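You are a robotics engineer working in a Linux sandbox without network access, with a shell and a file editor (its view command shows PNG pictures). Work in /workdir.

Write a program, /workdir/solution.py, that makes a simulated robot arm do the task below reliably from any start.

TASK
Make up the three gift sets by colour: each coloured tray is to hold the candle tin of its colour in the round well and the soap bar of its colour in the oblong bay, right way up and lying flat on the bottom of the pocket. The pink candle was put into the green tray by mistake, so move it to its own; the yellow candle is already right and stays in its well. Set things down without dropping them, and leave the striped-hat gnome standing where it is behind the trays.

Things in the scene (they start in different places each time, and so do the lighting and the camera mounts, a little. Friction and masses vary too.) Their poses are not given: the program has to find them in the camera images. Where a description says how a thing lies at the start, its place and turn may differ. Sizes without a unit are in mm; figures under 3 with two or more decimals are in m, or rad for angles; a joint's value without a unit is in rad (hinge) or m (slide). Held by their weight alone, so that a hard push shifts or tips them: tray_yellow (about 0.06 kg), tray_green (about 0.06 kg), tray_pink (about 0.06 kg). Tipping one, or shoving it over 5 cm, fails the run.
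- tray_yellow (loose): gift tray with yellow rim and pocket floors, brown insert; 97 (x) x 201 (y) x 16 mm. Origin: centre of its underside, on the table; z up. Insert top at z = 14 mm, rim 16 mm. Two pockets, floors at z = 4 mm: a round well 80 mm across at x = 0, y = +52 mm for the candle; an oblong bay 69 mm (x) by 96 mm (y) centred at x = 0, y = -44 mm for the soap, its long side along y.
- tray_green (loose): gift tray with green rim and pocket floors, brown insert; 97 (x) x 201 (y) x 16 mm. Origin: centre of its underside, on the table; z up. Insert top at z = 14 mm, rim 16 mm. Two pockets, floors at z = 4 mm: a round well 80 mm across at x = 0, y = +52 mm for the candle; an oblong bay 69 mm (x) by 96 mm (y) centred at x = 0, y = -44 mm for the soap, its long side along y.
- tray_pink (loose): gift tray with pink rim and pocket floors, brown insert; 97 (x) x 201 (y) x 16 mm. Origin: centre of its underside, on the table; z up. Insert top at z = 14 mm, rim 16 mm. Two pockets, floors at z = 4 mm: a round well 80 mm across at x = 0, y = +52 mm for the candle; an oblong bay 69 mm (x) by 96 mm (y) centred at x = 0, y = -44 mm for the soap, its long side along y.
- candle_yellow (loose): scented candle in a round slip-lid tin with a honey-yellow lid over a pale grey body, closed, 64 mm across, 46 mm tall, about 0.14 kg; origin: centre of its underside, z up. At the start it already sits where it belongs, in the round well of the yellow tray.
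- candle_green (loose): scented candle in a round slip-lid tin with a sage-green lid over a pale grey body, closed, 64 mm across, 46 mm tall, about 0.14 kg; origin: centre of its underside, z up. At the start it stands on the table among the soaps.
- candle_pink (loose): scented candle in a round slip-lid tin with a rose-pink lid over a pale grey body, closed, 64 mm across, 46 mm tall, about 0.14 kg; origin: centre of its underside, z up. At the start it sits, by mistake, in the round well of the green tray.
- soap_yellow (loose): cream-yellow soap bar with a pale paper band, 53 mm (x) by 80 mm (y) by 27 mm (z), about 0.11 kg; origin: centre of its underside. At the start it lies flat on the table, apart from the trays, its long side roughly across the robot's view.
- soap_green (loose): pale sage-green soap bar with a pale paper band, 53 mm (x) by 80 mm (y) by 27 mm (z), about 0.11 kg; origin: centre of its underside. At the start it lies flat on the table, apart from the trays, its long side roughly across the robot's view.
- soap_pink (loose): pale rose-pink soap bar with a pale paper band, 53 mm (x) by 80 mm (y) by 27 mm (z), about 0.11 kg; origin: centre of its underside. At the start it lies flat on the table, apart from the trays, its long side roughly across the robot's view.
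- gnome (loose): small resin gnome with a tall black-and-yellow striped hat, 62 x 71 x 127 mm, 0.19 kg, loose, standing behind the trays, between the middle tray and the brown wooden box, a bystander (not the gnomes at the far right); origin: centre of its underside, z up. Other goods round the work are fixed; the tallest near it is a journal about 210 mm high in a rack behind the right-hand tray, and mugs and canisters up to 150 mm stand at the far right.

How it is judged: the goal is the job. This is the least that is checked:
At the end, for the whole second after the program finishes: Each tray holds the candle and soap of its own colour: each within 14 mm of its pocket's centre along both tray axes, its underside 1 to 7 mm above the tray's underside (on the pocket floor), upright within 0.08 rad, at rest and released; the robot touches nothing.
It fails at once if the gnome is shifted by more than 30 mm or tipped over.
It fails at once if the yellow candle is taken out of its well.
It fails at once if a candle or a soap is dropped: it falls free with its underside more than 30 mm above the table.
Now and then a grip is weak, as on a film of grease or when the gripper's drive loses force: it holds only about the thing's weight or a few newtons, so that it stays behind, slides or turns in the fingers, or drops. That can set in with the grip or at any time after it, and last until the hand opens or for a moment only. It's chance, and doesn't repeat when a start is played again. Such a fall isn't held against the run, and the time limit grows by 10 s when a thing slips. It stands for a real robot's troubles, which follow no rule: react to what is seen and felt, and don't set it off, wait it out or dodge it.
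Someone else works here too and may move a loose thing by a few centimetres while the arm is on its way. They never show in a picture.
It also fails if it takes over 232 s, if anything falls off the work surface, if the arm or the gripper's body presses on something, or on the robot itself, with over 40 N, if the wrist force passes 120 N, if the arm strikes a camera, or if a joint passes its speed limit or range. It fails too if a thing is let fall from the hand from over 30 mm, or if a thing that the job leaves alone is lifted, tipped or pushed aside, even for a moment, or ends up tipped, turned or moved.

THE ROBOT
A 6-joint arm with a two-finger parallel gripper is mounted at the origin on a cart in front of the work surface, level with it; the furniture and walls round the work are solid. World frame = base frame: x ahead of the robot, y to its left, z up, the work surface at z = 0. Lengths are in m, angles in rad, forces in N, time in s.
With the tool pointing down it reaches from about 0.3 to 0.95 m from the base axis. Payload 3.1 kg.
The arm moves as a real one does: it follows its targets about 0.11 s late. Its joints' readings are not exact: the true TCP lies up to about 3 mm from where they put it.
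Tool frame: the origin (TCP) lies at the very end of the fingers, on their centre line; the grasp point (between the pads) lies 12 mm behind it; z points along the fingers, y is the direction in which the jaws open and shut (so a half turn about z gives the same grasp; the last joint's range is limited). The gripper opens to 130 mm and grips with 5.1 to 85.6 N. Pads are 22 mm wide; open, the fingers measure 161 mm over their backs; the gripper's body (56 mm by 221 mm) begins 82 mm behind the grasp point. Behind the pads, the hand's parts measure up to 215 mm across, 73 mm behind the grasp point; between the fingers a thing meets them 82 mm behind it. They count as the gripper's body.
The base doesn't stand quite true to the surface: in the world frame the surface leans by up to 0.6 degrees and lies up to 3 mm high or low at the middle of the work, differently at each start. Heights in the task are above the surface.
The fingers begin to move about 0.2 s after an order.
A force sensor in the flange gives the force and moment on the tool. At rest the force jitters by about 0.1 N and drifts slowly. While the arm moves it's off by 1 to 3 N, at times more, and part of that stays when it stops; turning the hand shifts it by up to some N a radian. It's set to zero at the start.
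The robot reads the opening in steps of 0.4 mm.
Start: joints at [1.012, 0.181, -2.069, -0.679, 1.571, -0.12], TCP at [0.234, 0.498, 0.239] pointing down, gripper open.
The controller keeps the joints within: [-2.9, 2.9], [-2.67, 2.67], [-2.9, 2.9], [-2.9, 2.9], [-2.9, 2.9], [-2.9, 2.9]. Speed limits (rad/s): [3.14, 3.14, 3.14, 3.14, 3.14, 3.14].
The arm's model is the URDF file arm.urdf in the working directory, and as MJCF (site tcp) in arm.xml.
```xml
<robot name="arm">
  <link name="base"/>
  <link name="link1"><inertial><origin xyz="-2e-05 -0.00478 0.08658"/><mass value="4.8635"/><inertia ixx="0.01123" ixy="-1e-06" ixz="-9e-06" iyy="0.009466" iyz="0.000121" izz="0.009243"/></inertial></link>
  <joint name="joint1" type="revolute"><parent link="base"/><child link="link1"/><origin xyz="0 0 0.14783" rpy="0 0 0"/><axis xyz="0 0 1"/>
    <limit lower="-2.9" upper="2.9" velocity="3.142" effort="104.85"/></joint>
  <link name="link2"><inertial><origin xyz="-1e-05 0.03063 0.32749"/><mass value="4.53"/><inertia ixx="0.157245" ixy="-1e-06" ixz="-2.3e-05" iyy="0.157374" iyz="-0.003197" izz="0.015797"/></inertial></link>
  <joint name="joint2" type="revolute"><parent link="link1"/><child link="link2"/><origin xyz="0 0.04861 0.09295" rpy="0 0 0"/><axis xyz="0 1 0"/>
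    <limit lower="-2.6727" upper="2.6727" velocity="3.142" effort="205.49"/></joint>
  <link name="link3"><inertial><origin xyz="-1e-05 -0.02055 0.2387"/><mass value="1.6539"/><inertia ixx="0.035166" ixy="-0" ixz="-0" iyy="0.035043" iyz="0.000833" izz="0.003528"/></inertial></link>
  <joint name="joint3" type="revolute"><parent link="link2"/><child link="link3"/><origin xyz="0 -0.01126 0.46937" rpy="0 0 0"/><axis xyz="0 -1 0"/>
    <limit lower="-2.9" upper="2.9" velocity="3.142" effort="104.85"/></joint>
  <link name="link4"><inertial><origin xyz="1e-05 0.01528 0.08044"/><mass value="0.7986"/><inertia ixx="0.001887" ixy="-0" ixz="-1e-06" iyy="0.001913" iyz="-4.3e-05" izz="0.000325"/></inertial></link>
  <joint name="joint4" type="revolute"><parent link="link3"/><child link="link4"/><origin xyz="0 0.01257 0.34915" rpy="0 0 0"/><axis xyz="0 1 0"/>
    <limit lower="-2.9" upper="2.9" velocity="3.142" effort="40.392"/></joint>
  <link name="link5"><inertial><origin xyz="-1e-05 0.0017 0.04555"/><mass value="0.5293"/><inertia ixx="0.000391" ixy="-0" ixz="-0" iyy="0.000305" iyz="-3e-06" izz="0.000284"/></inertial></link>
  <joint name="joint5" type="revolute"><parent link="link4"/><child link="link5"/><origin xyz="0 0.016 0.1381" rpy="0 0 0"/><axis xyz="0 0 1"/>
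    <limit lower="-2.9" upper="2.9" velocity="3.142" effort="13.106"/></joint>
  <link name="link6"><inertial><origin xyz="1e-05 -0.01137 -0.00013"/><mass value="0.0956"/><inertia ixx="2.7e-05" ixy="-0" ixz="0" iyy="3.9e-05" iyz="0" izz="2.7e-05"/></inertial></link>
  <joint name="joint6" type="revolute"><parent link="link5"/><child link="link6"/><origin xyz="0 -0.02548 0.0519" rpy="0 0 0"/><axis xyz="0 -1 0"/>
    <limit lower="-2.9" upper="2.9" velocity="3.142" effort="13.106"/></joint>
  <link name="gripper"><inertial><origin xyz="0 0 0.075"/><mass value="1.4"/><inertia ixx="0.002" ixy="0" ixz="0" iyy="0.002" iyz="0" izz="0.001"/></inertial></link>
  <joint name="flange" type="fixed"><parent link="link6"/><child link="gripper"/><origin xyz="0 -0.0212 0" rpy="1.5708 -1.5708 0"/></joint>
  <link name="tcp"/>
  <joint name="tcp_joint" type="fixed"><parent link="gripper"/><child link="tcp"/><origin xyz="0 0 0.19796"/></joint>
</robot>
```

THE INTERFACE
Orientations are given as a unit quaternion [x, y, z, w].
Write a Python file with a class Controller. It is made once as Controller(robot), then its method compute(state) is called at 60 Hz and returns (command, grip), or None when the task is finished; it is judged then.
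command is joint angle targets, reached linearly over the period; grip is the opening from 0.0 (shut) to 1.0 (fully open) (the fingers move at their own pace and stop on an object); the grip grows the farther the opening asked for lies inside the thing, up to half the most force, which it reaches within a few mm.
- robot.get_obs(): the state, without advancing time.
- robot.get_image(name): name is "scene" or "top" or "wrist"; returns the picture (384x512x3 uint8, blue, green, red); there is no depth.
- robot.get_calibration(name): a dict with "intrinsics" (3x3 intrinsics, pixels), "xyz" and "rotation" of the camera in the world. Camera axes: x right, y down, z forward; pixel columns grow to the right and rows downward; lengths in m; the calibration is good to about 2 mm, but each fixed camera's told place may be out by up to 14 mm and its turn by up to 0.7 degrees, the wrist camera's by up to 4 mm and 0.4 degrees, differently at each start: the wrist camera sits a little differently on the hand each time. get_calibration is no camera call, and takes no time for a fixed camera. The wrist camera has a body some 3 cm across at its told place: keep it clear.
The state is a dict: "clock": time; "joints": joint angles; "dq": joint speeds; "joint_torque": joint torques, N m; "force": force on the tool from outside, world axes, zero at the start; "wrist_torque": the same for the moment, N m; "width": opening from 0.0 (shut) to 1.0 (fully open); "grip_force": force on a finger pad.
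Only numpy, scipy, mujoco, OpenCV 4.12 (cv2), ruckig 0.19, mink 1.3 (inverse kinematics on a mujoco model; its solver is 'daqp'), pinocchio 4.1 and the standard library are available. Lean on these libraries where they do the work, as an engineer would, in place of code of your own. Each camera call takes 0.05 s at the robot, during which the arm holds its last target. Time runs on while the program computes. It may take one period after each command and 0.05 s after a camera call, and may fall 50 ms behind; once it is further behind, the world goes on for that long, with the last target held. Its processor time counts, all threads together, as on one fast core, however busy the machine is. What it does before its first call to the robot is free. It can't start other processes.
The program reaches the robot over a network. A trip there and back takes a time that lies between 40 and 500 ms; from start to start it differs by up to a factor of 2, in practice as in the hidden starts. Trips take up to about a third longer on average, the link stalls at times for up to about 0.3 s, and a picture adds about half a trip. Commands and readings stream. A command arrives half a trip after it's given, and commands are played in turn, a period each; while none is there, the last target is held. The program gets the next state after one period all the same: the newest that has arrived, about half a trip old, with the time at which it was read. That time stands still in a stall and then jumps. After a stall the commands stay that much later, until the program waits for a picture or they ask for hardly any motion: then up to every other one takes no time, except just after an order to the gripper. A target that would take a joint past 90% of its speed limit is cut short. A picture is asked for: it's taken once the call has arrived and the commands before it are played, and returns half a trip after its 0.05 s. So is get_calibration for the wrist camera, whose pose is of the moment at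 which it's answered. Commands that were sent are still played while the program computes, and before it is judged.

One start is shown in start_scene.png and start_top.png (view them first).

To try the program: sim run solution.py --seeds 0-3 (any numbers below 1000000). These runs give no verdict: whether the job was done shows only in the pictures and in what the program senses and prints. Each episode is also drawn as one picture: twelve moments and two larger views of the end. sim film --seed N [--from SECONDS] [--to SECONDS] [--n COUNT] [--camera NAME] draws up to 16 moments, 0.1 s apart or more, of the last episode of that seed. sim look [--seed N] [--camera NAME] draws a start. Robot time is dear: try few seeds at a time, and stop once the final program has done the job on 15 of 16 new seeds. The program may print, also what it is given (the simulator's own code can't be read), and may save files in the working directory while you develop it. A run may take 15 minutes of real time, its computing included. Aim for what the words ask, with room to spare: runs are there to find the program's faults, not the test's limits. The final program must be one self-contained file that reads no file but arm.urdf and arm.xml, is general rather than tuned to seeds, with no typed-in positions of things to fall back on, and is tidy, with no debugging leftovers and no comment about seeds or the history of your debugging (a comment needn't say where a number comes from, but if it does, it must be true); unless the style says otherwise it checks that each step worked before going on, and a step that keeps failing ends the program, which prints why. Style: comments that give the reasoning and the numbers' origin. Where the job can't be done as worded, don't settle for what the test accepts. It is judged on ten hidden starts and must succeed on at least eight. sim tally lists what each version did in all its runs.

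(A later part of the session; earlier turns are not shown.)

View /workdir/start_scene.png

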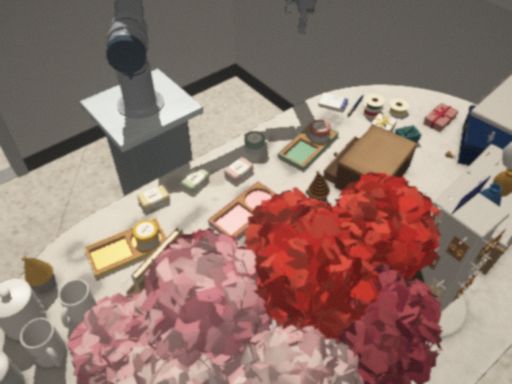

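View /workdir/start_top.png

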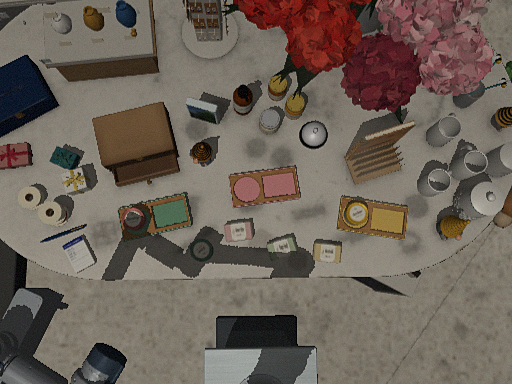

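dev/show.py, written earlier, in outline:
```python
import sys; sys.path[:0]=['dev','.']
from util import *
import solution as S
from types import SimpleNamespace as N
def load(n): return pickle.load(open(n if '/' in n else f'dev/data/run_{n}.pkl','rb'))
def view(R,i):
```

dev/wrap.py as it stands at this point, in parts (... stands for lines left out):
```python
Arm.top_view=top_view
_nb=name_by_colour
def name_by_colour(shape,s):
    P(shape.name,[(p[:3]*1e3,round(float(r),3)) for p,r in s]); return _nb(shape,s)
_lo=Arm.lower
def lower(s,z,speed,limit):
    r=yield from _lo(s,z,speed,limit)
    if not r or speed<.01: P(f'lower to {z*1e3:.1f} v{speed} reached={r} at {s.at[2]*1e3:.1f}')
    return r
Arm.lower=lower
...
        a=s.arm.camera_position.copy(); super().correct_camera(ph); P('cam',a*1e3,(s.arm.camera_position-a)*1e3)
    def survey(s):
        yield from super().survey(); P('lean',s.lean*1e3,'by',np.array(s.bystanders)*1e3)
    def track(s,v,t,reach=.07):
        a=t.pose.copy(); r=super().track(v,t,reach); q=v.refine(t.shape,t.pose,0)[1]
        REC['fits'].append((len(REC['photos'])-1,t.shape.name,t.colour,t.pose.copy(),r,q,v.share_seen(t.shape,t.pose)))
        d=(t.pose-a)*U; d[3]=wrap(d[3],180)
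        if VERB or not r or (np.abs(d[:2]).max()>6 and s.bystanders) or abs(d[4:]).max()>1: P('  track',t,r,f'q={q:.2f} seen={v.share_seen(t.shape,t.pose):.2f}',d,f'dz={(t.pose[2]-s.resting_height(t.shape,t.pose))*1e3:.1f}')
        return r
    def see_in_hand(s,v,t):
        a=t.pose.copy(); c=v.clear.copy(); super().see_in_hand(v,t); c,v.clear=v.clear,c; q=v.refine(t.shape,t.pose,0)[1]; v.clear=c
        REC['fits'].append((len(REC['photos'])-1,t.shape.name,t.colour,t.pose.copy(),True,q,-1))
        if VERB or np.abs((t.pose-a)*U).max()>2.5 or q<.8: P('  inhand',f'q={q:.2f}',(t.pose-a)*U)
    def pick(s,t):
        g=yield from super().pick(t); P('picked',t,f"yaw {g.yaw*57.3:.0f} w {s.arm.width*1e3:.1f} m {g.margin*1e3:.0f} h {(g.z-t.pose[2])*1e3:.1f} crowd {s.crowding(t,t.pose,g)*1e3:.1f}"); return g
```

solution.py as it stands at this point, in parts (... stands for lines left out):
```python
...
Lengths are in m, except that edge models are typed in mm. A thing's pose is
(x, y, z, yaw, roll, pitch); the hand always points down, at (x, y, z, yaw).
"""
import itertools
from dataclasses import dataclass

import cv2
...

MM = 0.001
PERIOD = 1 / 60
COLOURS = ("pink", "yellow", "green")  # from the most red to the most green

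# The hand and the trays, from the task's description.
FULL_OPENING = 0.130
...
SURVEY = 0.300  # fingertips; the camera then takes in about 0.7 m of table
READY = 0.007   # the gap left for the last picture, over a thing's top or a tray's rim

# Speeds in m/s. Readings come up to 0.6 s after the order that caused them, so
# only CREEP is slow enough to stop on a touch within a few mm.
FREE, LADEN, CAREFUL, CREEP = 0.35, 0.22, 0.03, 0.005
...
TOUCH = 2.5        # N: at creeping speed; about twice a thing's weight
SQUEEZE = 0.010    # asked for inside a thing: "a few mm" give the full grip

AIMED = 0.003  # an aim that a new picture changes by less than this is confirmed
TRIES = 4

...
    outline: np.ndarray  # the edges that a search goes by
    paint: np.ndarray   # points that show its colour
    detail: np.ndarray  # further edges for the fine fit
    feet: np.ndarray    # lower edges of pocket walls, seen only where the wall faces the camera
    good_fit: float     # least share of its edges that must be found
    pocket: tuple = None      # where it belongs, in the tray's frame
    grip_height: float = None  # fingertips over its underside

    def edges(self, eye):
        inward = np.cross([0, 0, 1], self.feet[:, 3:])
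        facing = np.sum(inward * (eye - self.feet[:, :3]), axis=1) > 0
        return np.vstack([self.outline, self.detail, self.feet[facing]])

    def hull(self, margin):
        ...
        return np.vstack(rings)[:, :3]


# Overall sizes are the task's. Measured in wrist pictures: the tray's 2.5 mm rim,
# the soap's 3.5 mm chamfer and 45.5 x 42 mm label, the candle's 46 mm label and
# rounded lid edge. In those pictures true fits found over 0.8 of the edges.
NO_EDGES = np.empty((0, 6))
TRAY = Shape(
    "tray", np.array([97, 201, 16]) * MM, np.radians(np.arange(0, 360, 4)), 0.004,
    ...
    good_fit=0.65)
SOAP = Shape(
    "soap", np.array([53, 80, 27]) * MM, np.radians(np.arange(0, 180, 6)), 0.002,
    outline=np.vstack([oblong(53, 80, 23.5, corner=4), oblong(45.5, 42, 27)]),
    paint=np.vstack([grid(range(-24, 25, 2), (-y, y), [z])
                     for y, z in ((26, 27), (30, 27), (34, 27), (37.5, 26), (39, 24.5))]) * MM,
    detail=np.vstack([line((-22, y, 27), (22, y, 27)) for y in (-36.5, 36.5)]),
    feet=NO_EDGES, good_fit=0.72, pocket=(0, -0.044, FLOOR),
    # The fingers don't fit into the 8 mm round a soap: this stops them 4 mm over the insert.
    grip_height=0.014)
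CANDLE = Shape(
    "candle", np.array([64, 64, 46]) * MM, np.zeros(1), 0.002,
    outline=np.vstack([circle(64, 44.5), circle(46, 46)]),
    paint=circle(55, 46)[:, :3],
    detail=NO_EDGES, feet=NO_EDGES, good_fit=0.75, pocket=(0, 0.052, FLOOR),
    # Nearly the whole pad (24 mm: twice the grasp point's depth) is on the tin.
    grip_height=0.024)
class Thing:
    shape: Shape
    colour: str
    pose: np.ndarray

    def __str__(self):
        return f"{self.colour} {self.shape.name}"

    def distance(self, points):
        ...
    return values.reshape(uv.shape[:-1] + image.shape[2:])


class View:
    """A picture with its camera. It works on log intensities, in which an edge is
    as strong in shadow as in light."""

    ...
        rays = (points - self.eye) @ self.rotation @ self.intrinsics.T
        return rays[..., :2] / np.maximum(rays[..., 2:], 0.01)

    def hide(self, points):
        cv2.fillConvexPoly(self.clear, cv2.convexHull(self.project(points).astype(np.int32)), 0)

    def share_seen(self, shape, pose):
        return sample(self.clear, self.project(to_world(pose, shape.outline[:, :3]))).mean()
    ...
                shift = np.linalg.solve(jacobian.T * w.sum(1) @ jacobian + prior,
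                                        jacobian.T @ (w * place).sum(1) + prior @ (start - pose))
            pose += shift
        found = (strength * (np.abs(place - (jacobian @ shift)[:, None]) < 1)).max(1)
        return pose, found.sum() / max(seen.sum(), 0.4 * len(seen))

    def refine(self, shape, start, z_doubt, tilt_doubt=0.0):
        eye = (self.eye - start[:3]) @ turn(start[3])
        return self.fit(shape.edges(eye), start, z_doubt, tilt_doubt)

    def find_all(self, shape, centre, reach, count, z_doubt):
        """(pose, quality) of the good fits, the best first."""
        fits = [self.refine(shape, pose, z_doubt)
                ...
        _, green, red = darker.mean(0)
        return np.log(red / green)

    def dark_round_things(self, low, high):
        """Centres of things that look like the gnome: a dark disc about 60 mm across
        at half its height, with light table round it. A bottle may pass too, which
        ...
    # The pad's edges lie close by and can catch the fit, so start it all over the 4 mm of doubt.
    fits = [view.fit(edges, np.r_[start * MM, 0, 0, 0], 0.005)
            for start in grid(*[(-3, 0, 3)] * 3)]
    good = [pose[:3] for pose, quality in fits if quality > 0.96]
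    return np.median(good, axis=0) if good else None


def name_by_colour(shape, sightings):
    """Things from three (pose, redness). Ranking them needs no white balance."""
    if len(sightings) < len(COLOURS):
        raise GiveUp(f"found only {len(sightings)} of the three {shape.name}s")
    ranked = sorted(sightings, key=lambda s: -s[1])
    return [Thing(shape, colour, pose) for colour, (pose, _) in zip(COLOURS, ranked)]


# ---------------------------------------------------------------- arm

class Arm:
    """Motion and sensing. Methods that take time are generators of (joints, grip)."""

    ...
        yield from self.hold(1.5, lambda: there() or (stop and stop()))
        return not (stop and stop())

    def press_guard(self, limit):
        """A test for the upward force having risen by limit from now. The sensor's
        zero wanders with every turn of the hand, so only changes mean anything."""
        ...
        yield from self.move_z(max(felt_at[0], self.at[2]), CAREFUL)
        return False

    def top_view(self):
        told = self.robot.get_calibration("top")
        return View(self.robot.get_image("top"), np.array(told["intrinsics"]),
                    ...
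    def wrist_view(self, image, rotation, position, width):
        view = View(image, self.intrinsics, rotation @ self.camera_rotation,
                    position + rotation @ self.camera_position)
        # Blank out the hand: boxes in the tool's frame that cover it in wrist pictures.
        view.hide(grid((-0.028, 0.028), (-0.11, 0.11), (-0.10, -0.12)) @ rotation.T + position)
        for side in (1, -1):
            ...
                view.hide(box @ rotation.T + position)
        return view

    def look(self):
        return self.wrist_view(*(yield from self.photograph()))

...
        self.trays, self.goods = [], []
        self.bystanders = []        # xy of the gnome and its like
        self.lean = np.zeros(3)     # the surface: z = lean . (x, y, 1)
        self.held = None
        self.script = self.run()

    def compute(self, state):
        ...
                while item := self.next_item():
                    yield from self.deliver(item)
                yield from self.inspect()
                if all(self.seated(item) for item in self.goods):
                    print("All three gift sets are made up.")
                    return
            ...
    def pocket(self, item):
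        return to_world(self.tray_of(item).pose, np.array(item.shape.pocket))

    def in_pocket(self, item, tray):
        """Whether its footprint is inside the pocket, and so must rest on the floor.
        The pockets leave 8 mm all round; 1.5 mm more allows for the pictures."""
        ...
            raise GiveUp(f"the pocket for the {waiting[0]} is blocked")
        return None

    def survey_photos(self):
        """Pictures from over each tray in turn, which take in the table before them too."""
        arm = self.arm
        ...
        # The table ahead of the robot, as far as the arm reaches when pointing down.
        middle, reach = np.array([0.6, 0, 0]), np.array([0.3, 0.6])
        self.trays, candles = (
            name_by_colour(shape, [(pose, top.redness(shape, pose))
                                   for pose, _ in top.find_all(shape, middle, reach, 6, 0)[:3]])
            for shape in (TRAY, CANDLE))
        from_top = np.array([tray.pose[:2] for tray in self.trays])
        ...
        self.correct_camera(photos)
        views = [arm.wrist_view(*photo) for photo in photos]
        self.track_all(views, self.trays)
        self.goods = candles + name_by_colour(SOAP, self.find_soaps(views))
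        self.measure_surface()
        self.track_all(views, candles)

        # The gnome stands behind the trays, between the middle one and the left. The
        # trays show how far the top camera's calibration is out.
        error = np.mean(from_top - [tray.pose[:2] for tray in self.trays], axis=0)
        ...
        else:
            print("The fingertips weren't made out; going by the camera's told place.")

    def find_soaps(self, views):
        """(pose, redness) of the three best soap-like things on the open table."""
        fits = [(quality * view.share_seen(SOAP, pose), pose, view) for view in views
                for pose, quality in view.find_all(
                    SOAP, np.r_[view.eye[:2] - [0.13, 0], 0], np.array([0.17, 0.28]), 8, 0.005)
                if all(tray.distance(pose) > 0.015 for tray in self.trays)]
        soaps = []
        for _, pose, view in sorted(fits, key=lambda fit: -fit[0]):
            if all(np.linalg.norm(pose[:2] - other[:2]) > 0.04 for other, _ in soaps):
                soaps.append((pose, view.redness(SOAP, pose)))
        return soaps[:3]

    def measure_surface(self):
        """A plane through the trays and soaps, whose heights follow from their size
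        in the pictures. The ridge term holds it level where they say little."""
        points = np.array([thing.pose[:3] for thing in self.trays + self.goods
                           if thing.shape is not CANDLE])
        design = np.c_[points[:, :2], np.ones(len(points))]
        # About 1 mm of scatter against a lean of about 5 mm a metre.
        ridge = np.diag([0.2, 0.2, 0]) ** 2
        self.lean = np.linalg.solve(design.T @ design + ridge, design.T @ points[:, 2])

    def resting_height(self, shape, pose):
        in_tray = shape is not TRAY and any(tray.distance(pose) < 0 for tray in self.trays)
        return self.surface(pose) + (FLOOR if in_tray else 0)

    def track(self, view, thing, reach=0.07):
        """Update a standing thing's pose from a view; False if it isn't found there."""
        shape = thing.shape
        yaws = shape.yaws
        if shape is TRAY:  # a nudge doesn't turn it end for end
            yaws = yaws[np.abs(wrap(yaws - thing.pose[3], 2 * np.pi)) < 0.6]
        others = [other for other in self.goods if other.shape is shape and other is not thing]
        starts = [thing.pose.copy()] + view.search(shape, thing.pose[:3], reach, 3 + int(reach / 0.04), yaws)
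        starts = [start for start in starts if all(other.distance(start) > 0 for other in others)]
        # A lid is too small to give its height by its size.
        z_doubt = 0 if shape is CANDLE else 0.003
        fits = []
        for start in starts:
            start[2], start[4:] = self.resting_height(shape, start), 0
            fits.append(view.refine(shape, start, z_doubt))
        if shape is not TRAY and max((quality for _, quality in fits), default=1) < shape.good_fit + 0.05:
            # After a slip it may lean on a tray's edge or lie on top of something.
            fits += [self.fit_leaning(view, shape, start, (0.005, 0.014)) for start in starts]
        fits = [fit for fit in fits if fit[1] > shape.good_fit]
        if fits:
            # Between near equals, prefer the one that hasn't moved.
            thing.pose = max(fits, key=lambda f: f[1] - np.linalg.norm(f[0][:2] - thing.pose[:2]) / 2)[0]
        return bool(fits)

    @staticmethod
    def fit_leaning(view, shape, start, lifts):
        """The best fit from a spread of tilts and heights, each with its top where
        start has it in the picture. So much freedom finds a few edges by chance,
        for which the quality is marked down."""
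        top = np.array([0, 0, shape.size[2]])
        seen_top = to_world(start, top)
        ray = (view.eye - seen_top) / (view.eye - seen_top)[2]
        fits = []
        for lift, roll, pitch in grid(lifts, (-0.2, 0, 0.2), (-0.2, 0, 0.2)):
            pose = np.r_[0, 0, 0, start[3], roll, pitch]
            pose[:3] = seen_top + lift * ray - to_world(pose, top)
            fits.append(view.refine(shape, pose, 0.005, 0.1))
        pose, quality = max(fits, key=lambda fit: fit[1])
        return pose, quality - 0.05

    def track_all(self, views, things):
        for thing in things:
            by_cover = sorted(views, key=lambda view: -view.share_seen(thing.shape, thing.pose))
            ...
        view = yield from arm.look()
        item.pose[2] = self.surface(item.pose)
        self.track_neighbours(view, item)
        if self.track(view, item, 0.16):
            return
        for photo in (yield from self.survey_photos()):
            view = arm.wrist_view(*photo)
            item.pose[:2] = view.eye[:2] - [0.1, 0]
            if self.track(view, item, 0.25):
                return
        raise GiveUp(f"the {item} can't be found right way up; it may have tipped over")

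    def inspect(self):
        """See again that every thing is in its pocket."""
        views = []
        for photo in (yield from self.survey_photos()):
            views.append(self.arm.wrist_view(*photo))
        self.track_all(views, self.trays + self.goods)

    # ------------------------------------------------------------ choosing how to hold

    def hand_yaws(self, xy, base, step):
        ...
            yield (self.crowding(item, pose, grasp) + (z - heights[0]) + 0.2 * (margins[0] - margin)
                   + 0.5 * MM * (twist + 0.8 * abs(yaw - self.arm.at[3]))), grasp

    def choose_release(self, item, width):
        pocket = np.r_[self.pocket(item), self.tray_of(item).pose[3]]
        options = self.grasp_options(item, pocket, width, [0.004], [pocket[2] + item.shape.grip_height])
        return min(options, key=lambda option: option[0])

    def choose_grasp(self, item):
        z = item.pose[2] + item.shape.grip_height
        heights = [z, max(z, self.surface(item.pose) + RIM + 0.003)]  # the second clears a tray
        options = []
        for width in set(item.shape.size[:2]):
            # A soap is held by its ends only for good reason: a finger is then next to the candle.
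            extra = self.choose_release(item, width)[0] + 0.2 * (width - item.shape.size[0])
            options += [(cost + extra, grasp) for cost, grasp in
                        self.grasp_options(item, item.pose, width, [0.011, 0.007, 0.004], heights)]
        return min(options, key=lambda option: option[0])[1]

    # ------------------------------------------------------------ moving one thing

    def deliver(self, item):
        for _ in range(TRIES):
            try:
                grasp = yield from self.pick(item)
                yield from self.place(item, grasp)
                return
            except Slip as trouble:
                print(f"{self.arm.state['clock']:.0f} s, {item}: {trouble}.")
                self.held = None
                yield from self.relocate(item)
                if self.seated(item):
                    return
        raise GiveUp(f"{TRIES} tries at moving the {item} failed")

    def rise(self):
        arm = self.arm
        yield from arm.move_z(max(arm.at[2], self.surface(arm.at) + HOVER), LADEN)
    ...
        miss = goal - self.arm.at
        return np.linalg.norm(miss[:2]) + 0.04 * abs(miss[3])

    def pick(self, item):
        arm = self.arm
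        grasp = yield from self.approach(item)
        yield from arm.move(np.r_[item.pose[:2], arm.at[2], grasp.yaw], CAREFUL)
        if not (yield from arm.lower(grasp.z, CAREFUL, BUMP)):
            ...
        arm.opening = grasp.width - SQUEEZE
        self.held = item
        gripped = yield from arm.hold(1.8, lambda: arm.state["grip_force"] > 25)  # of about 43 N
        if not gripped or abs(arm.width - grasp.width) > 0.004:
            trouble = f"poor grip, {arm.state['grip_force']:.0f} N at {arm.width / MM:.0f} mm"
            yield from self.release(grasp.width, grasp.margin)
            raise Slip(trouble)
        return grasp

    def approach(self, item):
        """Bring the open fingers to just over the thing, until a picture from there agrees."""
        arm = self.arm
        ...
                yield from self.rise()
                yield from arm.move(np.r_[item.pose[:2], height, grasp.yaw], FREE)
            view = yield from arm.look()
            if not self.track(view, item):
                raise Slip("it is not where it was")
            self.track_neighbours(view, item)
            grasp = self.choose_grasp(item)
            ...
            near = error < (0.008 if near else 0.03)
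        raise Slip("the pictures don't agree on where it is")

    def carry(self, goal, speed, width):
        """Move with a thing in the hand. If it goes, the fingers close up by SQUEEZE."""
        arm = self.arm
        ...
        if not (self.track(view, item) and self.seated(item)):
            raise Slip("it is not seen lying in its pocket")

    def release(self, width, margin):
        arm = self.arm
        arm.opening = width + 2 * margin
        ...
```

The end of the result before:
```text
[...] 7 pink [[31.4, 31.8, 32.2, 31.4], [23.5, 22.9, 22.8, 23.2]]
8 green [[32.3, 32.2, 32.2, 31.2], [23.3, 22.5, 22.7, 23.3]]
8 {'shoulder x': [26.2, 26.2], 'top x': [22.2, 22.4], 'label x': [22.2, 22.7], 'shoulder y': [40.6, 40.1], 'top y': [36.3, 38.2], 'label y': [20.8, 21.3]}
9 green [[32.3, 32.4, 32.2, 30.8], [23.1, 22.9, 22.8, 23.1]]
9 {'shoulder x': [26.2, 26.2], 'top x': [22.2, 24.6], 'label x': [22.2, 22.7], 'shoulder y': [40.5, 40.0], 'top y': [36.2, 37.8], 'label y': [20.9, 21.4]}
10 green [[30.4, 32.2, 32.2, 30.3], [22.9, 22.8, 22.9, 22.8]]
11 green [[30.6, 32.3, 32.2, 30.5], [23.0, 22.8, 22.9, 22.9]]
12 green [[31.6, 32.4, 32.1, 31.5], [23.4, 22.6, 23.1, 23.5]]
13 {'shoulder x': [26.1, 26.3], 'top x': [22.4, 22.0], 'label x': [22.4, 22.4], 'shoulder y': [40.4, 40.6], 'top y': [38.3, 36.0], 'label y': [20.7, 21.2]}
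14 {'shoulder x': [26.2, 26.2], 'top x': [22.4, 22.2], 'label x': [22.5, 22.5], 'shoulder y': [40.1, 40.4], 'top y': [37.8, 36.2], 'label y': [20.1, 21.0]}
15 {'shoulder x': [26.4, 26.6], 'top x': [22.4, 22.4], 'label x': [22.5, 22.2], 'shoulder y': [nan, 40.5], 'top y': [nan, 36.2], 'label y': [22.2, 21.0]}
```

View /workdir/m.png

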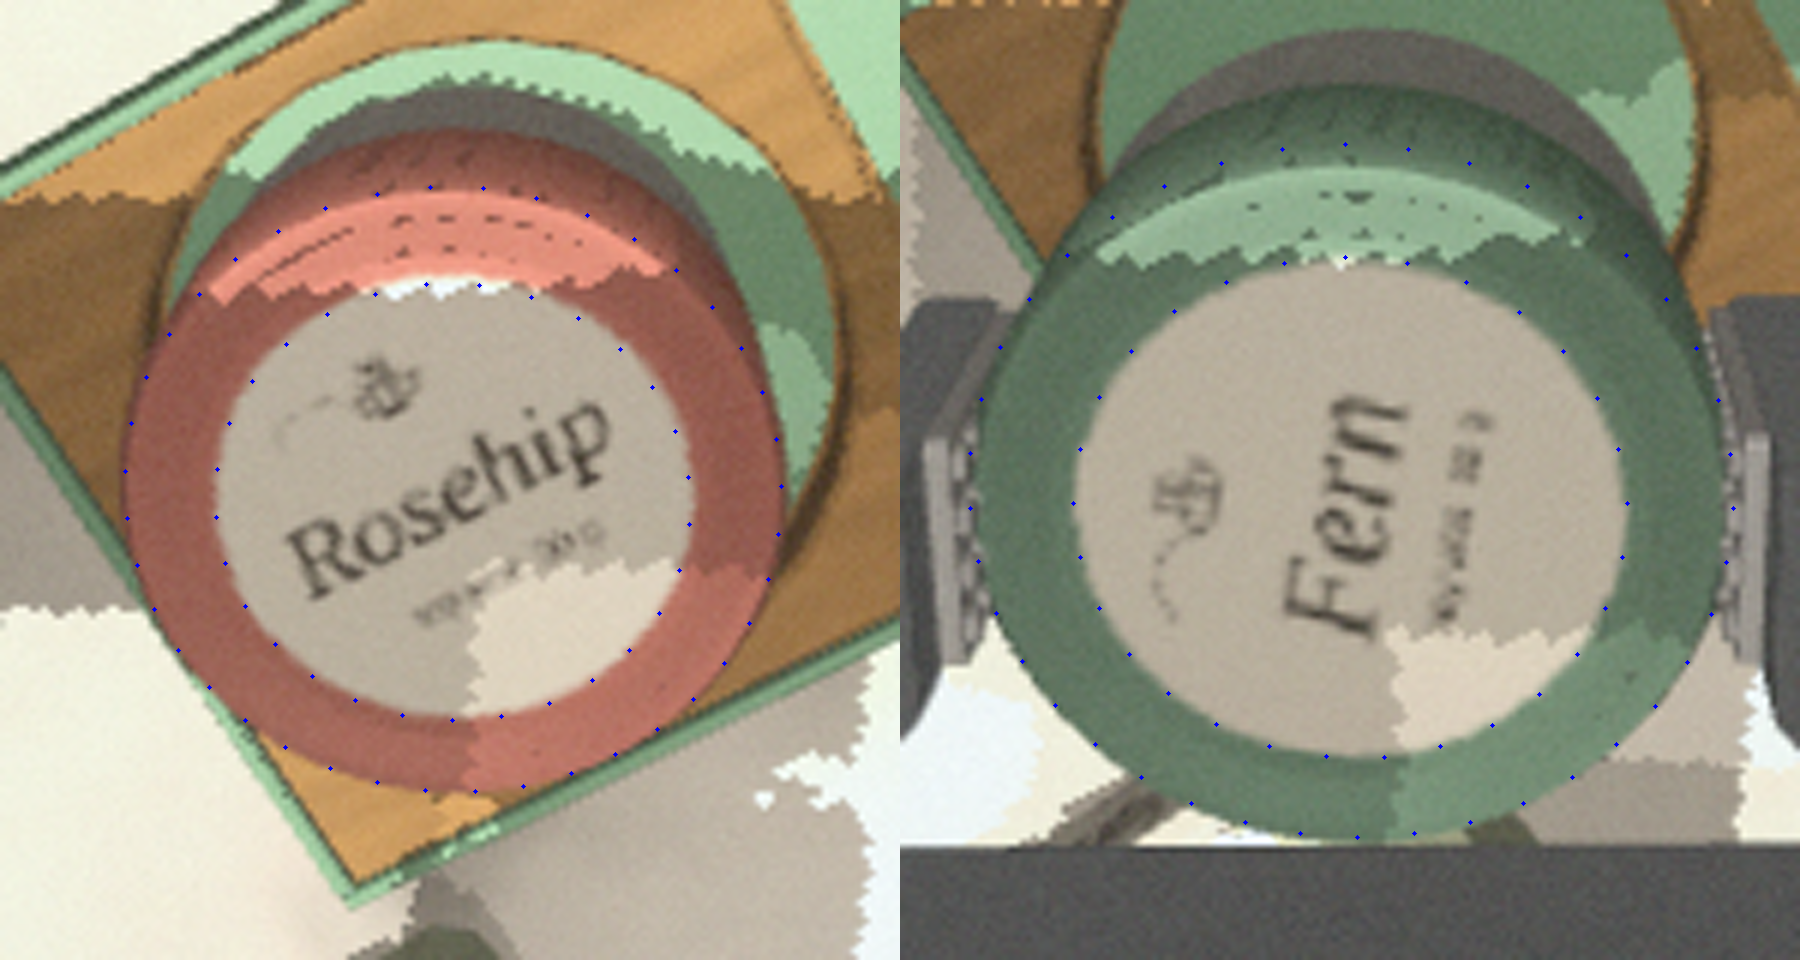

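```bash
cd /workdir; python - <<'E'
s=open('solution.py').read()
def rep(a,b,n=1):
    global s
    assert s.count(a)>=1,a
    s=s.replace(a,b)
def between(a,b,new):
    global s
    i=s.index(a); j=s.index(b,i); s=s[:i]+new+s[j:]
rep('import itertools\n','import copy\nimport itertools\n')
rep('COLOURS = ("pink", "yellow", "green")  # from the most red to the most green\n',
'''# Typical (log red/green, log blue/green). Only the differences between them count.
COLOURS = {"pink": (0.3, 0.0), "yellow": (0.1, -0.4), "green": (-0.15, -0.15)}
''')
between('# Speeds in m/s.','TURN_RATE','''# Speeds in m/s. A touch is felt up to 0.8 s after the order that caused it (the
# round trip and the arm's lag), and the arm was measured to press 7 N per mm. So a
# surprise at CAREFUL stays under 85 N, and an expected touch at CREEP under 20 N.
FREE, LADEN, CAREFUL, CREEP = 0.35, 0.20, 0.015, 0.0035
''')
rep("feet: np.ndarray    # lower edges of pocket walls, seen only where the wall faces the camera",
    "feet: np.ndarray    # lower edges of walls, which face to the left of the tangent")
rep('''        inward = np.cross([0, 0, 1], self.feet[:, 3:])
        facing = np.sum(inward * (eye - self.feet[:, :3]), axis=1) > 0
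''','''        normals = np.cross([0, 0, 1], self.feet[:, 3:])
        facing = np.sum(normals * (eye - self.feet[:, :3]), axis=1) > 0
''')
between("# Overall sizes are the task's.","NO_EDGES =",'''# Overall sizes and pockets are the task's. Measured in wrist pictures: the tray's
# 2.5 mm rim, the soap's outline, 4 mm chamfer and 42 mm label, and the lid's edge
# and 46 mm label.
''')
rep("outline=np.vstack([oblong(53, 80, 23.5, corner=4), oblong(45.5, 42, 27)]),",
    "outline=np.vstack([oblong(52.4, 80.4, 23, corner=4), oblong(44.8, 42, 27)]),")
rep("(37.5, 26), (39, 24.5)","(37.5, 25.5), (39, 24)")
rep("range(-24, 25, 2)","range(-22, 23, 2)")
between("    detail=np.vstack([line((-22, y, 27)","    # The fingers don't fit",
'''    detail=np.array([edge for edge in oblong(44.4, 72.4, 27) if abs(edge[1]) > 0.022]),
    feet=oblong(52.4, 80.4, 4, corner=4) * [1, 1, 1, -1, -1, -1],
    good_fit=0.66, pocket=(0, -0.044, FLOOR),
''')
rep("circle(64, 44.5), circle(46, 46)","circle(62.5, 45.5), circle(46, 46)")
rep("good_fit=0.75, pocket","good_fit=0.7, pocket")
rep('''    pose: np.ndarray

    def __str__''','''    pose: np.ndarray
    placed: bool = False  # known to rest on the floor of its own pocket

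    def __str__''')
rep('''    def hide(self, points):
        cv2.fillConvexPoly(self.clear, cv2.convexHull(self.project(points).astype(np.int32)), 0)
''','''    def without(self, hulls):
        """The same view, blind to what these convex sets of points cover."""
        view = copy.copy(self)
        view.clear = self.clear.copy()
        for points in hulls:
            cv2.fillConvexPoly(view.clear, cv2.convexHull(self.project(points).astype(np.int32)), 0)
        return view
''')
rep('''        found = (strength * (np.abs(place - (jacobian @ shift)[:, None]) < 1)).max(1)
        return pose, found.sum() / max(seen.sum(), 0.4 * len(seen))
''','''        found = (strength * np.exp(-(place - (jacobian @ shift)[:, None]) ** 4)).max(1)
        # With under a fifth of the model in view, a good match would prove little.
        return pose, found.sum() / max(seen.sum(), 0.2 * len(seen))
''')
between("    def find_all(","    def dark_round_things",'''    def fit_flat(self, shape, start):
        """The best fit at the height of start. A chamfer or rim gives parallel edges
        3 to 4 mm apart, so starts shifted by that much are tried too."""
        shifts = np.array([(0, 0, 0), (3, 0, 0), (-3, 0, 0), (0, 3, 0), (0, -3, 0)]) * MM
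        return best_of(self.refine(shape, np.r_[place, start[3], 0, 0], 0)
                       for place in to_world(start, shifts))

    def fit_leaning(self, shape, start):
        """The best fit for a thing that may lean on a pocket's edge or lie on a soap,
        from a spread of poses that all have their top where start has it in the picture."""
        top = np.array([0, 0, shape.size[2]])
        seen_top = to_world(start, top)
        ray = (self.eye - seen_top) / (self.eye - seen_top)[2]
        fits = []
        for lift, roll, pitch in grid((0.006, 0.022), (-0.2, 0, 0.2), (-0.2, 0, 0.2)):
            pose = np.r_[0, 0, 0, start[3], roll, pitch]
            pose[:3] = seen_top + lift * ray - to_world(pose, top)
            fits.append(self.refine(shape, pose, 0.005, 0.1))
        return best_of(fits)

    def find_all(self, shape, centre, reach, count):
        """(pose, quality) of the good fits, the best first."""
        fits = [self.fit_flat(shape, pose)
                for pose in self.search(shape, centre, reach, count, shape.yaws)]
        return sorted((f for f in fits if f[1] > shape.good_fit), key=lambda f: -f[1])

    def tint(self, shape, pose):
        """Its colour, as in COLOURS, from the darker half of its paint: the rest may be overexposed."""
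        uv = self.project(to_world(pose, shape.paint))
        colours = sample(self.image, uv)[sample(self.clear, uv) > 0.99].astype(float)
        blue, green, red = colours[np.argsort(colours.sum(1))[:len(colours) // 2 + 1]].mean(0) + 1
        return np.log([red / green, blue / green])

''')
rep('''class View:
''','''def best_of(fits):
    return max(fits, key=lambda fit: fit[1])


class View:
''')
rep("quality > 0.96]","quality > 0.93]")
between("def name_by_colour","# ---------------------------------------------------------------- arm",'''def name_by_colour(shape, sightings):
    """Things from three (pose, tint). With one of each colour, a cast in the light
    adds the same to every pairing's score, so no white balance is needed."""
    if len(sightings) < len(COLOURS):
        raise GiveUp(f"found only {len(sightings)} of the three {shape.name}s")
    poses, tints = zip(*sightings)
    _, matches = linear_sum_assignment(np.array(list(COLOURS.values())) @ np.transpose(tints), True)
    return [Thing(shape, colour, poses[match]) for colour, match in zip(COLOURS, matches)]


''')
between("    def press_guard","    def top_view",'''    def lower(self, z, speed, limit, stop=None):
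        """Go down to z. If the upward force rises by limit, or on stop(), go back to
        where that happened and return False. (The sensor's zero wanders with every
        turn of the hand, so only a change means anything.)"""
        rest, stopped_at = self.state["force"][2], []

        def halt():
            if not stopped_at and (self.state["force"][2] - rest > limit or (stop and stop())):
                stopped_at.append(self.tool()[1][2])
            return bool(stopped_at)

        if (yield from self.move_z(z, speed, halt)) and (yield from self.settle(halt)):
            return True
        yield from self.move_z(max(stopped_at[0], self.at[2]), LADEN / 4)
        return False

    def closed_on_nothing(self):
        """While gripping: the fingers have gone on to the opening that was asked for."""
        return self.width < self.opening + 0.003

''')
between("        # Blank out the hand:","    def look(self)",'''        # Boxes in the tool's frame that cover the hand in wrist pictures.
        boxes = [grid((-0.028, 0.028), (-0.11, 0.11), (-0.10, -0.12))]
        for side in (1, -1):
            finger = side * (width / 2 + np.array([-0.001, 0.017]))
            carrier = side * np.array([width / 2 - 0.005, 0.11])
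            boxes += [grid((-0.012, 0.012), finger, (0.001, -0.1)),
                      grid((-0.018, 0.018), carrier, (-0.084, -0.1))]
        return view.without(box @ rotation.T + position for box in boxes)

''')
rep('''        self.held = None
        self.script''','''        self.heights = {}           # where each tray or soap was last seen on the surface
        self.held = None
        self.script''')
rep("if all(self.seated(item) for item in self.goods):","if all(item.placed for item in self.goods):")
between("    def in_pocket(self","    def survey_photos",'''    def off_centre(self, item):
        """How far the thing is from the middle of its pocket, which leaves it 8 mm."""
        return np.abs(to_plan(self.tray_of(item).pose, item.pose) - item.shape.pocket[:2]).max()

    def next_item(self):
        """A misplaced thing whose pocket is free. Candles go first: fingers round
        one would come down on a soap in the bay, but not the other way round."""
        waiting = [item for item in self.goods if not item.placed]
        for item in waiting:
            if item.shape is CANDLE and item.colour == "yellow":
                raise GiveUp("the yellow candle, which is to be left alone, is not seen in its well")
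            if all(other.distance(self.pocket(item)) > item.shape.size[0] / 2
                   for other in self.goods if other is not item):
                return item
        if waiting:
            raise GiveUp(f"the pocket for the {waiting[0]} is blocked")
        return None

''')
rep('''[(pose, top.redness(shape, pose))
                                   for pose, _ in top.find_all(shape, middle, reach, 6, 0)[:3]])''',
'''[(pose, top.tint(shape, pose))
                                   for pose, _ in top.find_all(shape, middle, reach, 6)[:3]])''')
rep('''        self.goods = candles + name_by_colour(SOAP, self.find_soaps(views))
        self.measure_surface()
        self.track_all(views, candles)
''','''        self.goods = candles + name_by_colour(SOAP, self.find_soaps(views))
        self.track_all(views, candles)
        for candle in candles:
            candle.placed = self.off_centre(candle) < IN_POCKET
''')
rep("AIMED = 0.003 ","IN_POCKET = 0.011  # off centre: a pocket's 8 mm of play and 3 mm for the pictures\nAIMED = 0.003 ")
between("    def find_soaps","    def track_all",'''    def find_soaps(self, views):
        """(pose, tint) of the three best soap-like things on the open table."""
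        fits = []
        for view in views:
            # The camera looks 18 degrees back, so this is about the middle of its picture.
            middle = view.eye[:2] - [0.13, 0]
            fits += [(quality * view.share_seen(SOAP, pose), pose, view) for pose, quality in
                     view.find_all(SOAP, np.r_[middle, self.surface(middle)], np.array([0.17, 0.28]), 10)
                     if all(tray.distance(pose) > 0.015 for tray in self.trays)]
        soaps = []
        for _, pose, view in sorted(fits, key=lambda fit: -fit[0]):
            if len(soaps) < 3 and all(np.linalg.norm(pose[:2] - other[:2]) > 0.04 for other, _ in soaps):
                soaps.append((pose, view.tint(SOAP, pose)))
        return soaps

    def note_height(self, thing):
        """Fit the surface's plane anew, with this thing's underside as a point on it."""
        self.heights[thing] = thing.pose[:3].copy()
        points = np.array(list(self.heights.values()))
        design = np.c_[points[:, :2], np.ones(len(points))]
        # Held level where the points say little: 0.5 mm of scatter to 5 mm a metre of lean.
        ridge = np.diag([0.1, 0.1, 0]) ** 2
        self.lean = np.linalg.solve(design.T @ design + ridge, design.T @ points[:, 2])

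    def resting_height(self, shape, pose):
        under = [tray for tray in self.trays if shape is not TRAY and tray.distance(pose) < 0]
        return under[0].pose[2] + FLOOR if under else self.surface(pose)

    def track(self, view, thing, reach=0.07, may_lean=False):
        """Update a standing thing's pose from a view; False if it isn't found there."""
        shape, yaws = thing.shape, thing.shape.yaws
        if shape is TRAY:
            yaws = yaws[np.abs(wrap(yaws - thing.pose[3], 2 * np.pi)) < 0.6]  # a nudge doesn't turn it far
            view = view.without(to_world(item.pose, item.shape.hull(0.002)) for item in self.goods
                                if thing.distance(item.pose) < 0.05)
        others = [other for other in self.goods if other is not thing and other.shape is shape]
        starts = [thing.pose] + view.search(shape, thing.pose[:3], reach, 1 + int(reach / 0.03), yaws)
        starts = [np.r_[start[:2], self.resting_height(shape, start), start[3], 0, 0]
                  for start in starts if all(other.distance(start) > 0 for other in others)]
        fits = [view.fit_flat(shape, start) for start in starts]
        if shape is not CANDLE:  # its size in the picture gives its height; a lid is too small for that
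            fits = [self.fit_height(view, shape, *fit) for fit in fits]
        if may_lean:  # more freedom finds some edges by chance, so it has to be clearly better
            fits += [(pose, quality - 0.06) for pose, quality in
                     (view.fit_leaning(shape, start) for start in starts)]
        fits = [fit for fit in fits if fit[1] > shape.good_fit]
        if not fits:
            return False
        # Between near equals, prefer the one that hasn't moved.
        thing.pose, _ = max(fits, key=lambda fit: fit[1] - np.linalg.norm(fit[0][:2] - thing.pose[:2]) / 2)
        if shape is TRAY and view.share_seen(shape, thing.pose) > 0.4:
            self.note_height(thing)
        return True

    @staticmethod
    def fit_height(view, shape, flat, quality):
        """A flat fit with its height let go, if that ends within what the surface allows:
        7 mm for a tray, which may be the first thing measured, then 3 mm for a soap."""
        freed = view.refine(shape, flat, 0.002)
        return freed if abs(freed[0][2] - flat[2]) < (0.007 if shape is TRAY else 0.003) else (flat, quality)

''')
rep("if self.track(view, item, 0.16):","if self.track(view, item, 0.16, may_lean=True):")
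rep("if self.track(view, item, 0.25):","if self.track(view, item, 0.25, may_lean=True):")
between("    def inspect(self)","    # ------------------------------------------------------------ choosing",'''    def inspect(self):
        """See again that every thing is in its pocket."""
        views = [self.arm.wrist_view(*photo) for photo in (yield from self.survey_photos())]
        self.track_all(views, self.trays + self.goods)
        for item in self.goods:
            item.placed = self.off_centre(item) < IN_POCKET

''')
between("    def choose_release","    # ------------------------------------------------------------ moving one",'''    def choose_release(self, item, width):
        pocket = np.r_[self.pocket(item), self.tray_of(item).pose[3]]
        options = self.grasp_options(item, pocket, width, [0.004], [pocket[2] + item.shape.grip_height])
        # With the camera on the side of the tray's middle, more of the tray shows past the thing.
        inward = pocket[3] - np.sign(item.shape.pocket[1]) * np.pi / 2
        return min(((cost + 1.5 * MM * max(0, -np.cos(grasp.yaw - inward)), grasp)
                    for cost, grasp in options), key=lambda option: option[0])

    def choose_grasp(self, item):
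        z = item.pose[2] + item.shape.grip_height
        heights = [z, max(z, self.surface(item.pose) + RIM + 0.003)]  # the second clears a tray
        options = []
        for width in set(item.shape.size[:2]):
            release_cost, release = self.choose_release(item, width)
            # A soap is held by its ends only for good reason: a finger is then next to the candle.
            extra = release_cost + 0.2 * (width - item.shape.size[0])
            options += [(cost + extra + 0.4 * MM * abs(grasp.yaw - release.yaw), grasp) for cost, grasp
                        in self.grasp_options(item, item.pose, width, [0.011, 0.007, 0.004], heights)]
        return min(options, key=lambda option: option[0])[1]

''')
between("    def deliver(self","    def rise(self",'''    def deliver(self, item):
        for attempt in range(TRIES):
            try:
                grasp = yield from self.pick(item, may_lean=attempt > 0)
                yield from self.place(item, grasp)
                return
            except Slip as trouble:
                print(f"{self.arm.state['clock']:.0f} s, {item}: {trouble}.")
                self.held = None
                # Even if it has fallen into its pocket it is set down anew: leaning on
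                # the edge, it would look much the same from above.
                yield from self.relocate(item)
        raise GiveUp(f"{TRIES} tries at moving the {item} failed")

''')
rep('''    def pick(self, item):
        arm = self.arm
        grasp = yield from self.approach(item)''','''    def pick(self, item, may_lean):
        arm = self.arm
        grasp = yield from self.approach(item, may_lean)''')
rep("def approach(self, item):","def approach(self, item, may_lean):")
rep('''            if not self.track(view, item):
                raise Slip("it is not where it was")''','''            if not self.track(view, item, may_lean=may_lean):
                raise Slip("it is not where it was")''')
rep("abs(arm.width - grasp.width) > 0.004","abs(arm.width - grasp.width) > 0.005")
between("    def carry(self","    def release(self",'''    def carry(self, goal, speed):
        """Move with the held thing, keeping its pose up with the hand's."""
        arm, pose = self.arm, self.held.pose
        before = arm.at.copy()
        yield from arm.move(goal, speed, arm.closed_on_nothing)
        swing = arm.at[3] - before[3]
        pose[:3] = arm.at[:3] + turn(swing) @ (pose[:3] - before[:3])
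        pose[3] += swing
        self.check_held()

    def carry_to_level(self, level):
        yield from self.carry(self.arm.at + [0, 0, level - self.held.underside(), 0], LADEN / 2)

    def check_held(self):
        if self.arm.closed_on_nothing():
            self.held.pose[:2] = self.arm.tool()[1][:2]
            raise Slip("it slipped out of the fingers")

    def see_in_hand(self, view):
        """Update the held thing's pose; False if it isn't made out. Between flat pads
        it can only slide down or swing about the jaws' axis."""
        item, hand = self.held, self.arm.at
        shape = item.shape
        pivot = hand[:3] + [0, 0, 0.008]  # about the middle of what the pads touch
        fits = [view.refine(shape, item.pose, 0.001)]
        for drop, angle in grid((0, 0.005, 0.010), (0, -0.15, 0.15, -0.3, 0.3)):
            swing = Rotation.from_rotvec(angle * turn(hand[3])[:, 1])
            start = np.r_[pivot + swing.apply(item.pose[:3] - pivot) - [0, 0, drop], item.pose[3],
                          item.pose[4:] + (swing.as_rotvec() @ turn(item.pose[3]))[:2]]
            pose, quality = view.refine(shape, start, 0.003, 0.05)
            fits.append((pose, quality - 0.06))  # as in track
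        pose, quality = best_of(fits)
        if quality > shape.good_fit:
            item.pose = pose
        return quality > shape.good_fit

    def over_pocket(self, width):
        """The hand's pose, at its present height, that centres the held thing on its pocket."""
        item, hand = self.held, self.arm.at
        yaw = self.choose_release(item, width)[1].yaw
        if item.shape is SOAP:
            yaw += wrap(self.tray_of(item).pose[3] - item.pose[3] - yaw + hand[3], np.pi)
        offset = turn(yaw - hand[3]) @ (item.pose[:3] - hand[:3])
        return np.r_[(self.pocket(item) - offset)[:2], hand[2], yaw]

    def place(self, item, grasp):
        arm, tray = self.arm, self.tray_of(item)
        for tries_left in reversed(range(2)):
            height_known = yield from self.line_up(item, grasp)
            # The pictures give the floor to about 1.5 mm: creep from 2.5 mm above it to
            # 3 mm below, or all the way if they don't show how the thing sits in the hand.
            landing = arm.at[2] + self.pocket(item)[2] - item.underside()
            before = arm.at[2]
            if not height_known or (yield from arm.lower(landing + 0.0025, CAREFUL, BUMP, arm.closed_on_nothing)):
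                yield from arm.lower(landing - 0.003, CREEP, TOUCH, arm.closed_on_nothing)
            item.pose[2] += arm.at[2] - before
            self.check_held()
            # Stopped over half the pocket's depth early, it has met the edge.
            on_floor = arm.at[2] < landing + 0.005
            if on_floor or not tries_left:
                break
        yield from self.release(grasp.width, 0.004)

        yield from self.rise()
        view = yield from arm.look()
        self.track(view, tray)
        item.placed = self.track(view, item) and self.off_centre(item) < (IN_POCKET if on_floor else AIMED)
        if not item.placed:
            raise Slip("it is not seen lying in its pocket")

    def line_up(self, item, grasp):
        """Bring the held thing to just over its pocket, until a picture from there
        agrees. Returns whether that picture showed how it sits in the hand."""
        arm, tray = self.arm, self.tray_of(item)
        level, near = max(self.surface(item.pose), tray.pose[2]) + CARRY, False
        for _ in range(2 * TRIES):
            if not near:
                yield from self.carry_to_level(level)
            yield from self.carry(self.over_pocket(grasp.width), LADEN)
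            if near:
                yield from self.carry_to_level(tray.pose[2] + RIM + READY)
            view = yield from arm.look()
            self.check_held()
            seen = self.see_in_hand(view)
            self.track_neighbours(view, tray)
            if not self.track(view, tray):
                yield from self.find_tray_from_aside(tray, level)
                near = False
                continue
            error = self.aim_error(self.over_pocket(grasp.width))
            if near and error < AIMED:
                yield from self.carry(self.over_pocket(grasp.width), CAREFUL)
                return seen
            near = error < (0.008 if near else 0.03)
        raise GiveUp(f"the pictures don't agree on where the {tray} is; still holding the {item}")

    def find_tray_from_aside(self, tray, level):
        """The held thing may hide a tray that has been moved: look from 8 cm before it."""
        yield from self.carry_to_level(level)
        yield from self.carry(np.r_[tray.pose[:2] - [0.08, 0], self.arm.at[2], 0], LADEN)
        view = yield from self.arm.look()
        self.check_held()
        if not self.track(view, tray, 0.1):
            raise GiveUp(f"the {tray} can't be found; still holding the {self.held}")

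''')
open('solution.py','w').write(s)

w=open('dev/wrap.py').read()
w=w.replace("round(float(r),3)","(r*100)")
w=w.replace("def lower(s,z,speed,limit):\n    r=yield from _lo(s,z,speed,limit)","def lower(s,z,speed,limit,stop=None):\n    r=yield from _lo(s,z,speed,limit,stop)")
w=w.replace("P(f'lower to {z*1e3:.1f} v{speed} reached={r} at {s.at[2]*1e3:.1f}')","P(f'lower v{speed} reached={r} above goal {(s.at[2]-z)*1e3:.1f}')")
w=w.replace("def track(s,v,t,reach=.07):","def track(s,v,t,reach=.07,may_lean=False):").replace("super().track(v,t,reach)","super().track(v,t,reach,may_lean)")
w=w.replace("def see_in_hand(s,v,t):\n        a=t.pose.copy(); c=v.clear.copy(); super().see_in_hand(v,t); c,v.clear=v.clear,c; q=v.refine(t.shape,t.pose,0)[1]; v.clear=c","def see_in_hand(s,v):\n        t=s.held; a=t.pose.copy(); r=super().see_in_hand(v); q=v.refine(t.shape,t.pose,0)[1]")
w=w.replace("or q<.8: P('  inhand',f'q={q:.2f}',(t.pose-a)*U)","or not r: P('  inhand',r,f'q={q:.2f}',(t.pose-a)*U)\n        return r")
w=w.replace("def pick(s,t):\n        g=yield from super().pick(t)","def pick(s,t,may_lean):\n        g=yield from super().pick(t,may_lean)")
open('dev/wrap.py','w').write(w)
E
cat > dev/t_q.py <<'E'
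from show import *
import time
R=load(sys.argv[1])
C=S.Controller.__new__(S.Controller); C.trays=[];C.goods=[];C.lean=np.zeros(3);C.heights={}
for k,n,c,pose,ok,q,sn in R['fits']:
    if k<3 or n=='tray': continue
    v=view(R,k); p=pose.copy(); p[4:]=0
    if sn>=0: p[2]=pose[2] if n=='candle' else .001
    else: p[2]=R['photos'][k][1][2][2]-SH[n].grip_height
    t=time.process_time();f=v.fit_flat(SH[n],p); t=time.process_time()-t; g=v.refine(SH[n],f[0],.002); l=v.fit_leaning(SH[n],f[0])
    U=np.array([1e3,1e3,1e3,57,57,57])
    print(k,n,c,sn<0,((f[0]-p)*U).round(1)[:4],round(f[1],2),((g[0]-p)*U).round(1)[:4],round(g[1],2),((l[0]-p)*U).round(1),round(l[1],2),round(t,3))
E
python dev/t_q.py 21572543
```

```text
3 candle pink False [ 0.2 -0.1  0.  -0. ] 0.85 [ 0.9 -0.7  2.4 -0. ] 0.95 [ 0.8 -0.   1.8 -7.   0.7  0.1] 0.96 0.017
4 candle pink False [ 0.4 -0.4  0.  -0.1] 0.72 [ 1.3 -1.   2.9 -0.1] 0.91 [ 1.4 -0.6  2.8 -0.   0.6 -0.2] 0.91 0.02
5 candle pink True [-0.2 -0.5  0.  -0.1] 0.71 [ 0.8 -0.4  2.2 -0.1] 0.95 [ 1.2 -0.2  2.6  1.1 -0.  -0.4] 0.96 0.021
6 candle pink True [-0.5 -0.5  0.  -0. ] 0.72 [ 0.5 -0.4  2.4 -0.1] 0.92 [-0.1 -0.8  1.5  5.4 -0.1  0.6] 0.94 0.016
7 candle pink False [ 0.2  0.1  0.  -0. ] 0.94 [ 0.6  0.1  1.1 -0. ] 0.95 [ 1.5  1.   1.   7.3  0.9 -1.1] 0.95 0.016
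8 candle green False [ 0.2 -0.1  0.  -0. ] 0.84 [ 0.7 -0.1  1.4 -0. ] 0.89 [ 0.3 -0.5  1.4 -2.8 -0.6  0.4] 0.88 0.016
8 soap pink False [ 0.1  0.4  0.  -0.1] 0.91 [ 0.2  0.5  0.3 -0.1] 0.91 [ 0.2  0.6  0.4 -0.2  0.3  0.1] 0.92 0.022
8 soap yellow False [-3.4  2.4 -0.  -2.9] 0.36 [-4.6  6.4 -4.  -3.2] 0.38 [-1.7 11.5 -3.5 -3.8 -1.2  2. ] 0.65 0.022
9 candle green False [-0.1  0.   0.  -0. ] 0.84 [ 0.2 -0.1  0.8 -0. ] 0.85 [ 0.2 -0.8  0.7 -2.4 -1.  -0. ] 0.87 0.016
9 soap pink False [ 0.   0.2  0.  -0. ] 0.9 [ 0.1  0.4  0.4 -0. ] 0.91 [0.1 0.4 0.3 0.  0.2 0.1] 0.91 0.024
10 candle green True [-0.4  0.3  0.  -0. ] 0.92 [-0.3  0.2  0.3 -0. ] 0.91 [-0.3 -0.3 -0.2  5.6 -0.8 -0.4] 0.94 0.016
11 candle green True [-0.   0.2  0.  -0. ] 0.92 [ 0.1  0.1  0.2 -0. ] 0.92 [ 0.3  0.1  0.3 -0.   0.1 -0.2] 0.93 0.016
12 candle green False [ 0.2 -0.2  0.  -0.1] 0.81 [ 1.  -0.8  2.9 -0.1] 0.95 [ 1.  -0.8  3.  -0.1  0.   0.2] 0.95 0.013
13 soap pink False [ 0.  -0.3  0.   0. ] 0.86 [ 0.  -0.3  0.1  0. ] 0.85 [-0.1 -0.2 -0.   0.1  0.1  0.4] 0.86 0.02
14 soap pink False [-0.  -0.2  0.  -0. ] 0.85 [-0.  -0.3  0.5 -0. ] 0.85 [-0.2 -0.2  0.3  0.   0.2  0.4] 0.86 0.021
15 soap pink True [ 0.4 -0.2  0.   0.1] 0.85 [ 0.2 -0.7  1.6  0. ] 0.9 [ 0.1 -0.4  1.6  0.1  0.5  0.5] 0.9 0.021
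16 soap pink True [-0.7  3.5  0.   0.6] 0.86 [-0.8  3.1  1.3  0.6] 0.9 [-1.   3.5  1.3  0.7  0.6  0.6] 0.9 0.026
17 soap pink True [-1.2  5.3  0.  -0. ] 0.87 [-1.3  4.9  1.4 -0. ] 0.93 [-1.9  5.2  1.7  0.2  0.7  1.5] 0.93 0.028
18 soap pink True [-1.   5.7  0.   0.1] 0.86 [-1.1  5.3  1.5  0.1] 0.93 [-1.   5.5  1.4  0.1  0.5 -0.1] 0.94 0.025
19 soap pink True [-1.5  1.2 -0.  -0. ] 0.51 [-1.5  1.   0.2 -0. ] 0.51 [-1.4  6.8  7.2 -0.5 13.   1.8] 0.77 0.023
20 soap pink True [-1.3  1.5  0.  -0.1] 0.5 [-1.3  1.4  0.2 -0.1] 0.49 [-1.   7.1  7.1 -0.6 13.   1.2] 0.77 0.021
21 soap pink True [-1.4  1.8  0.   0.1] 0.51 [-1.4  1.7  0.3  0.1] 0.5 [-1.2  7.3  7.2 -0.5 13.1  1.4] 0.76 0.024
22 soap pink True [-1.5  1.6  0.  -0.1] 0.52 [-1.5  1.5  0.2 -0. ] 0.51 [-1.2  7.2  7.  -0.6 13.   1.4] 0.78 0.021
```

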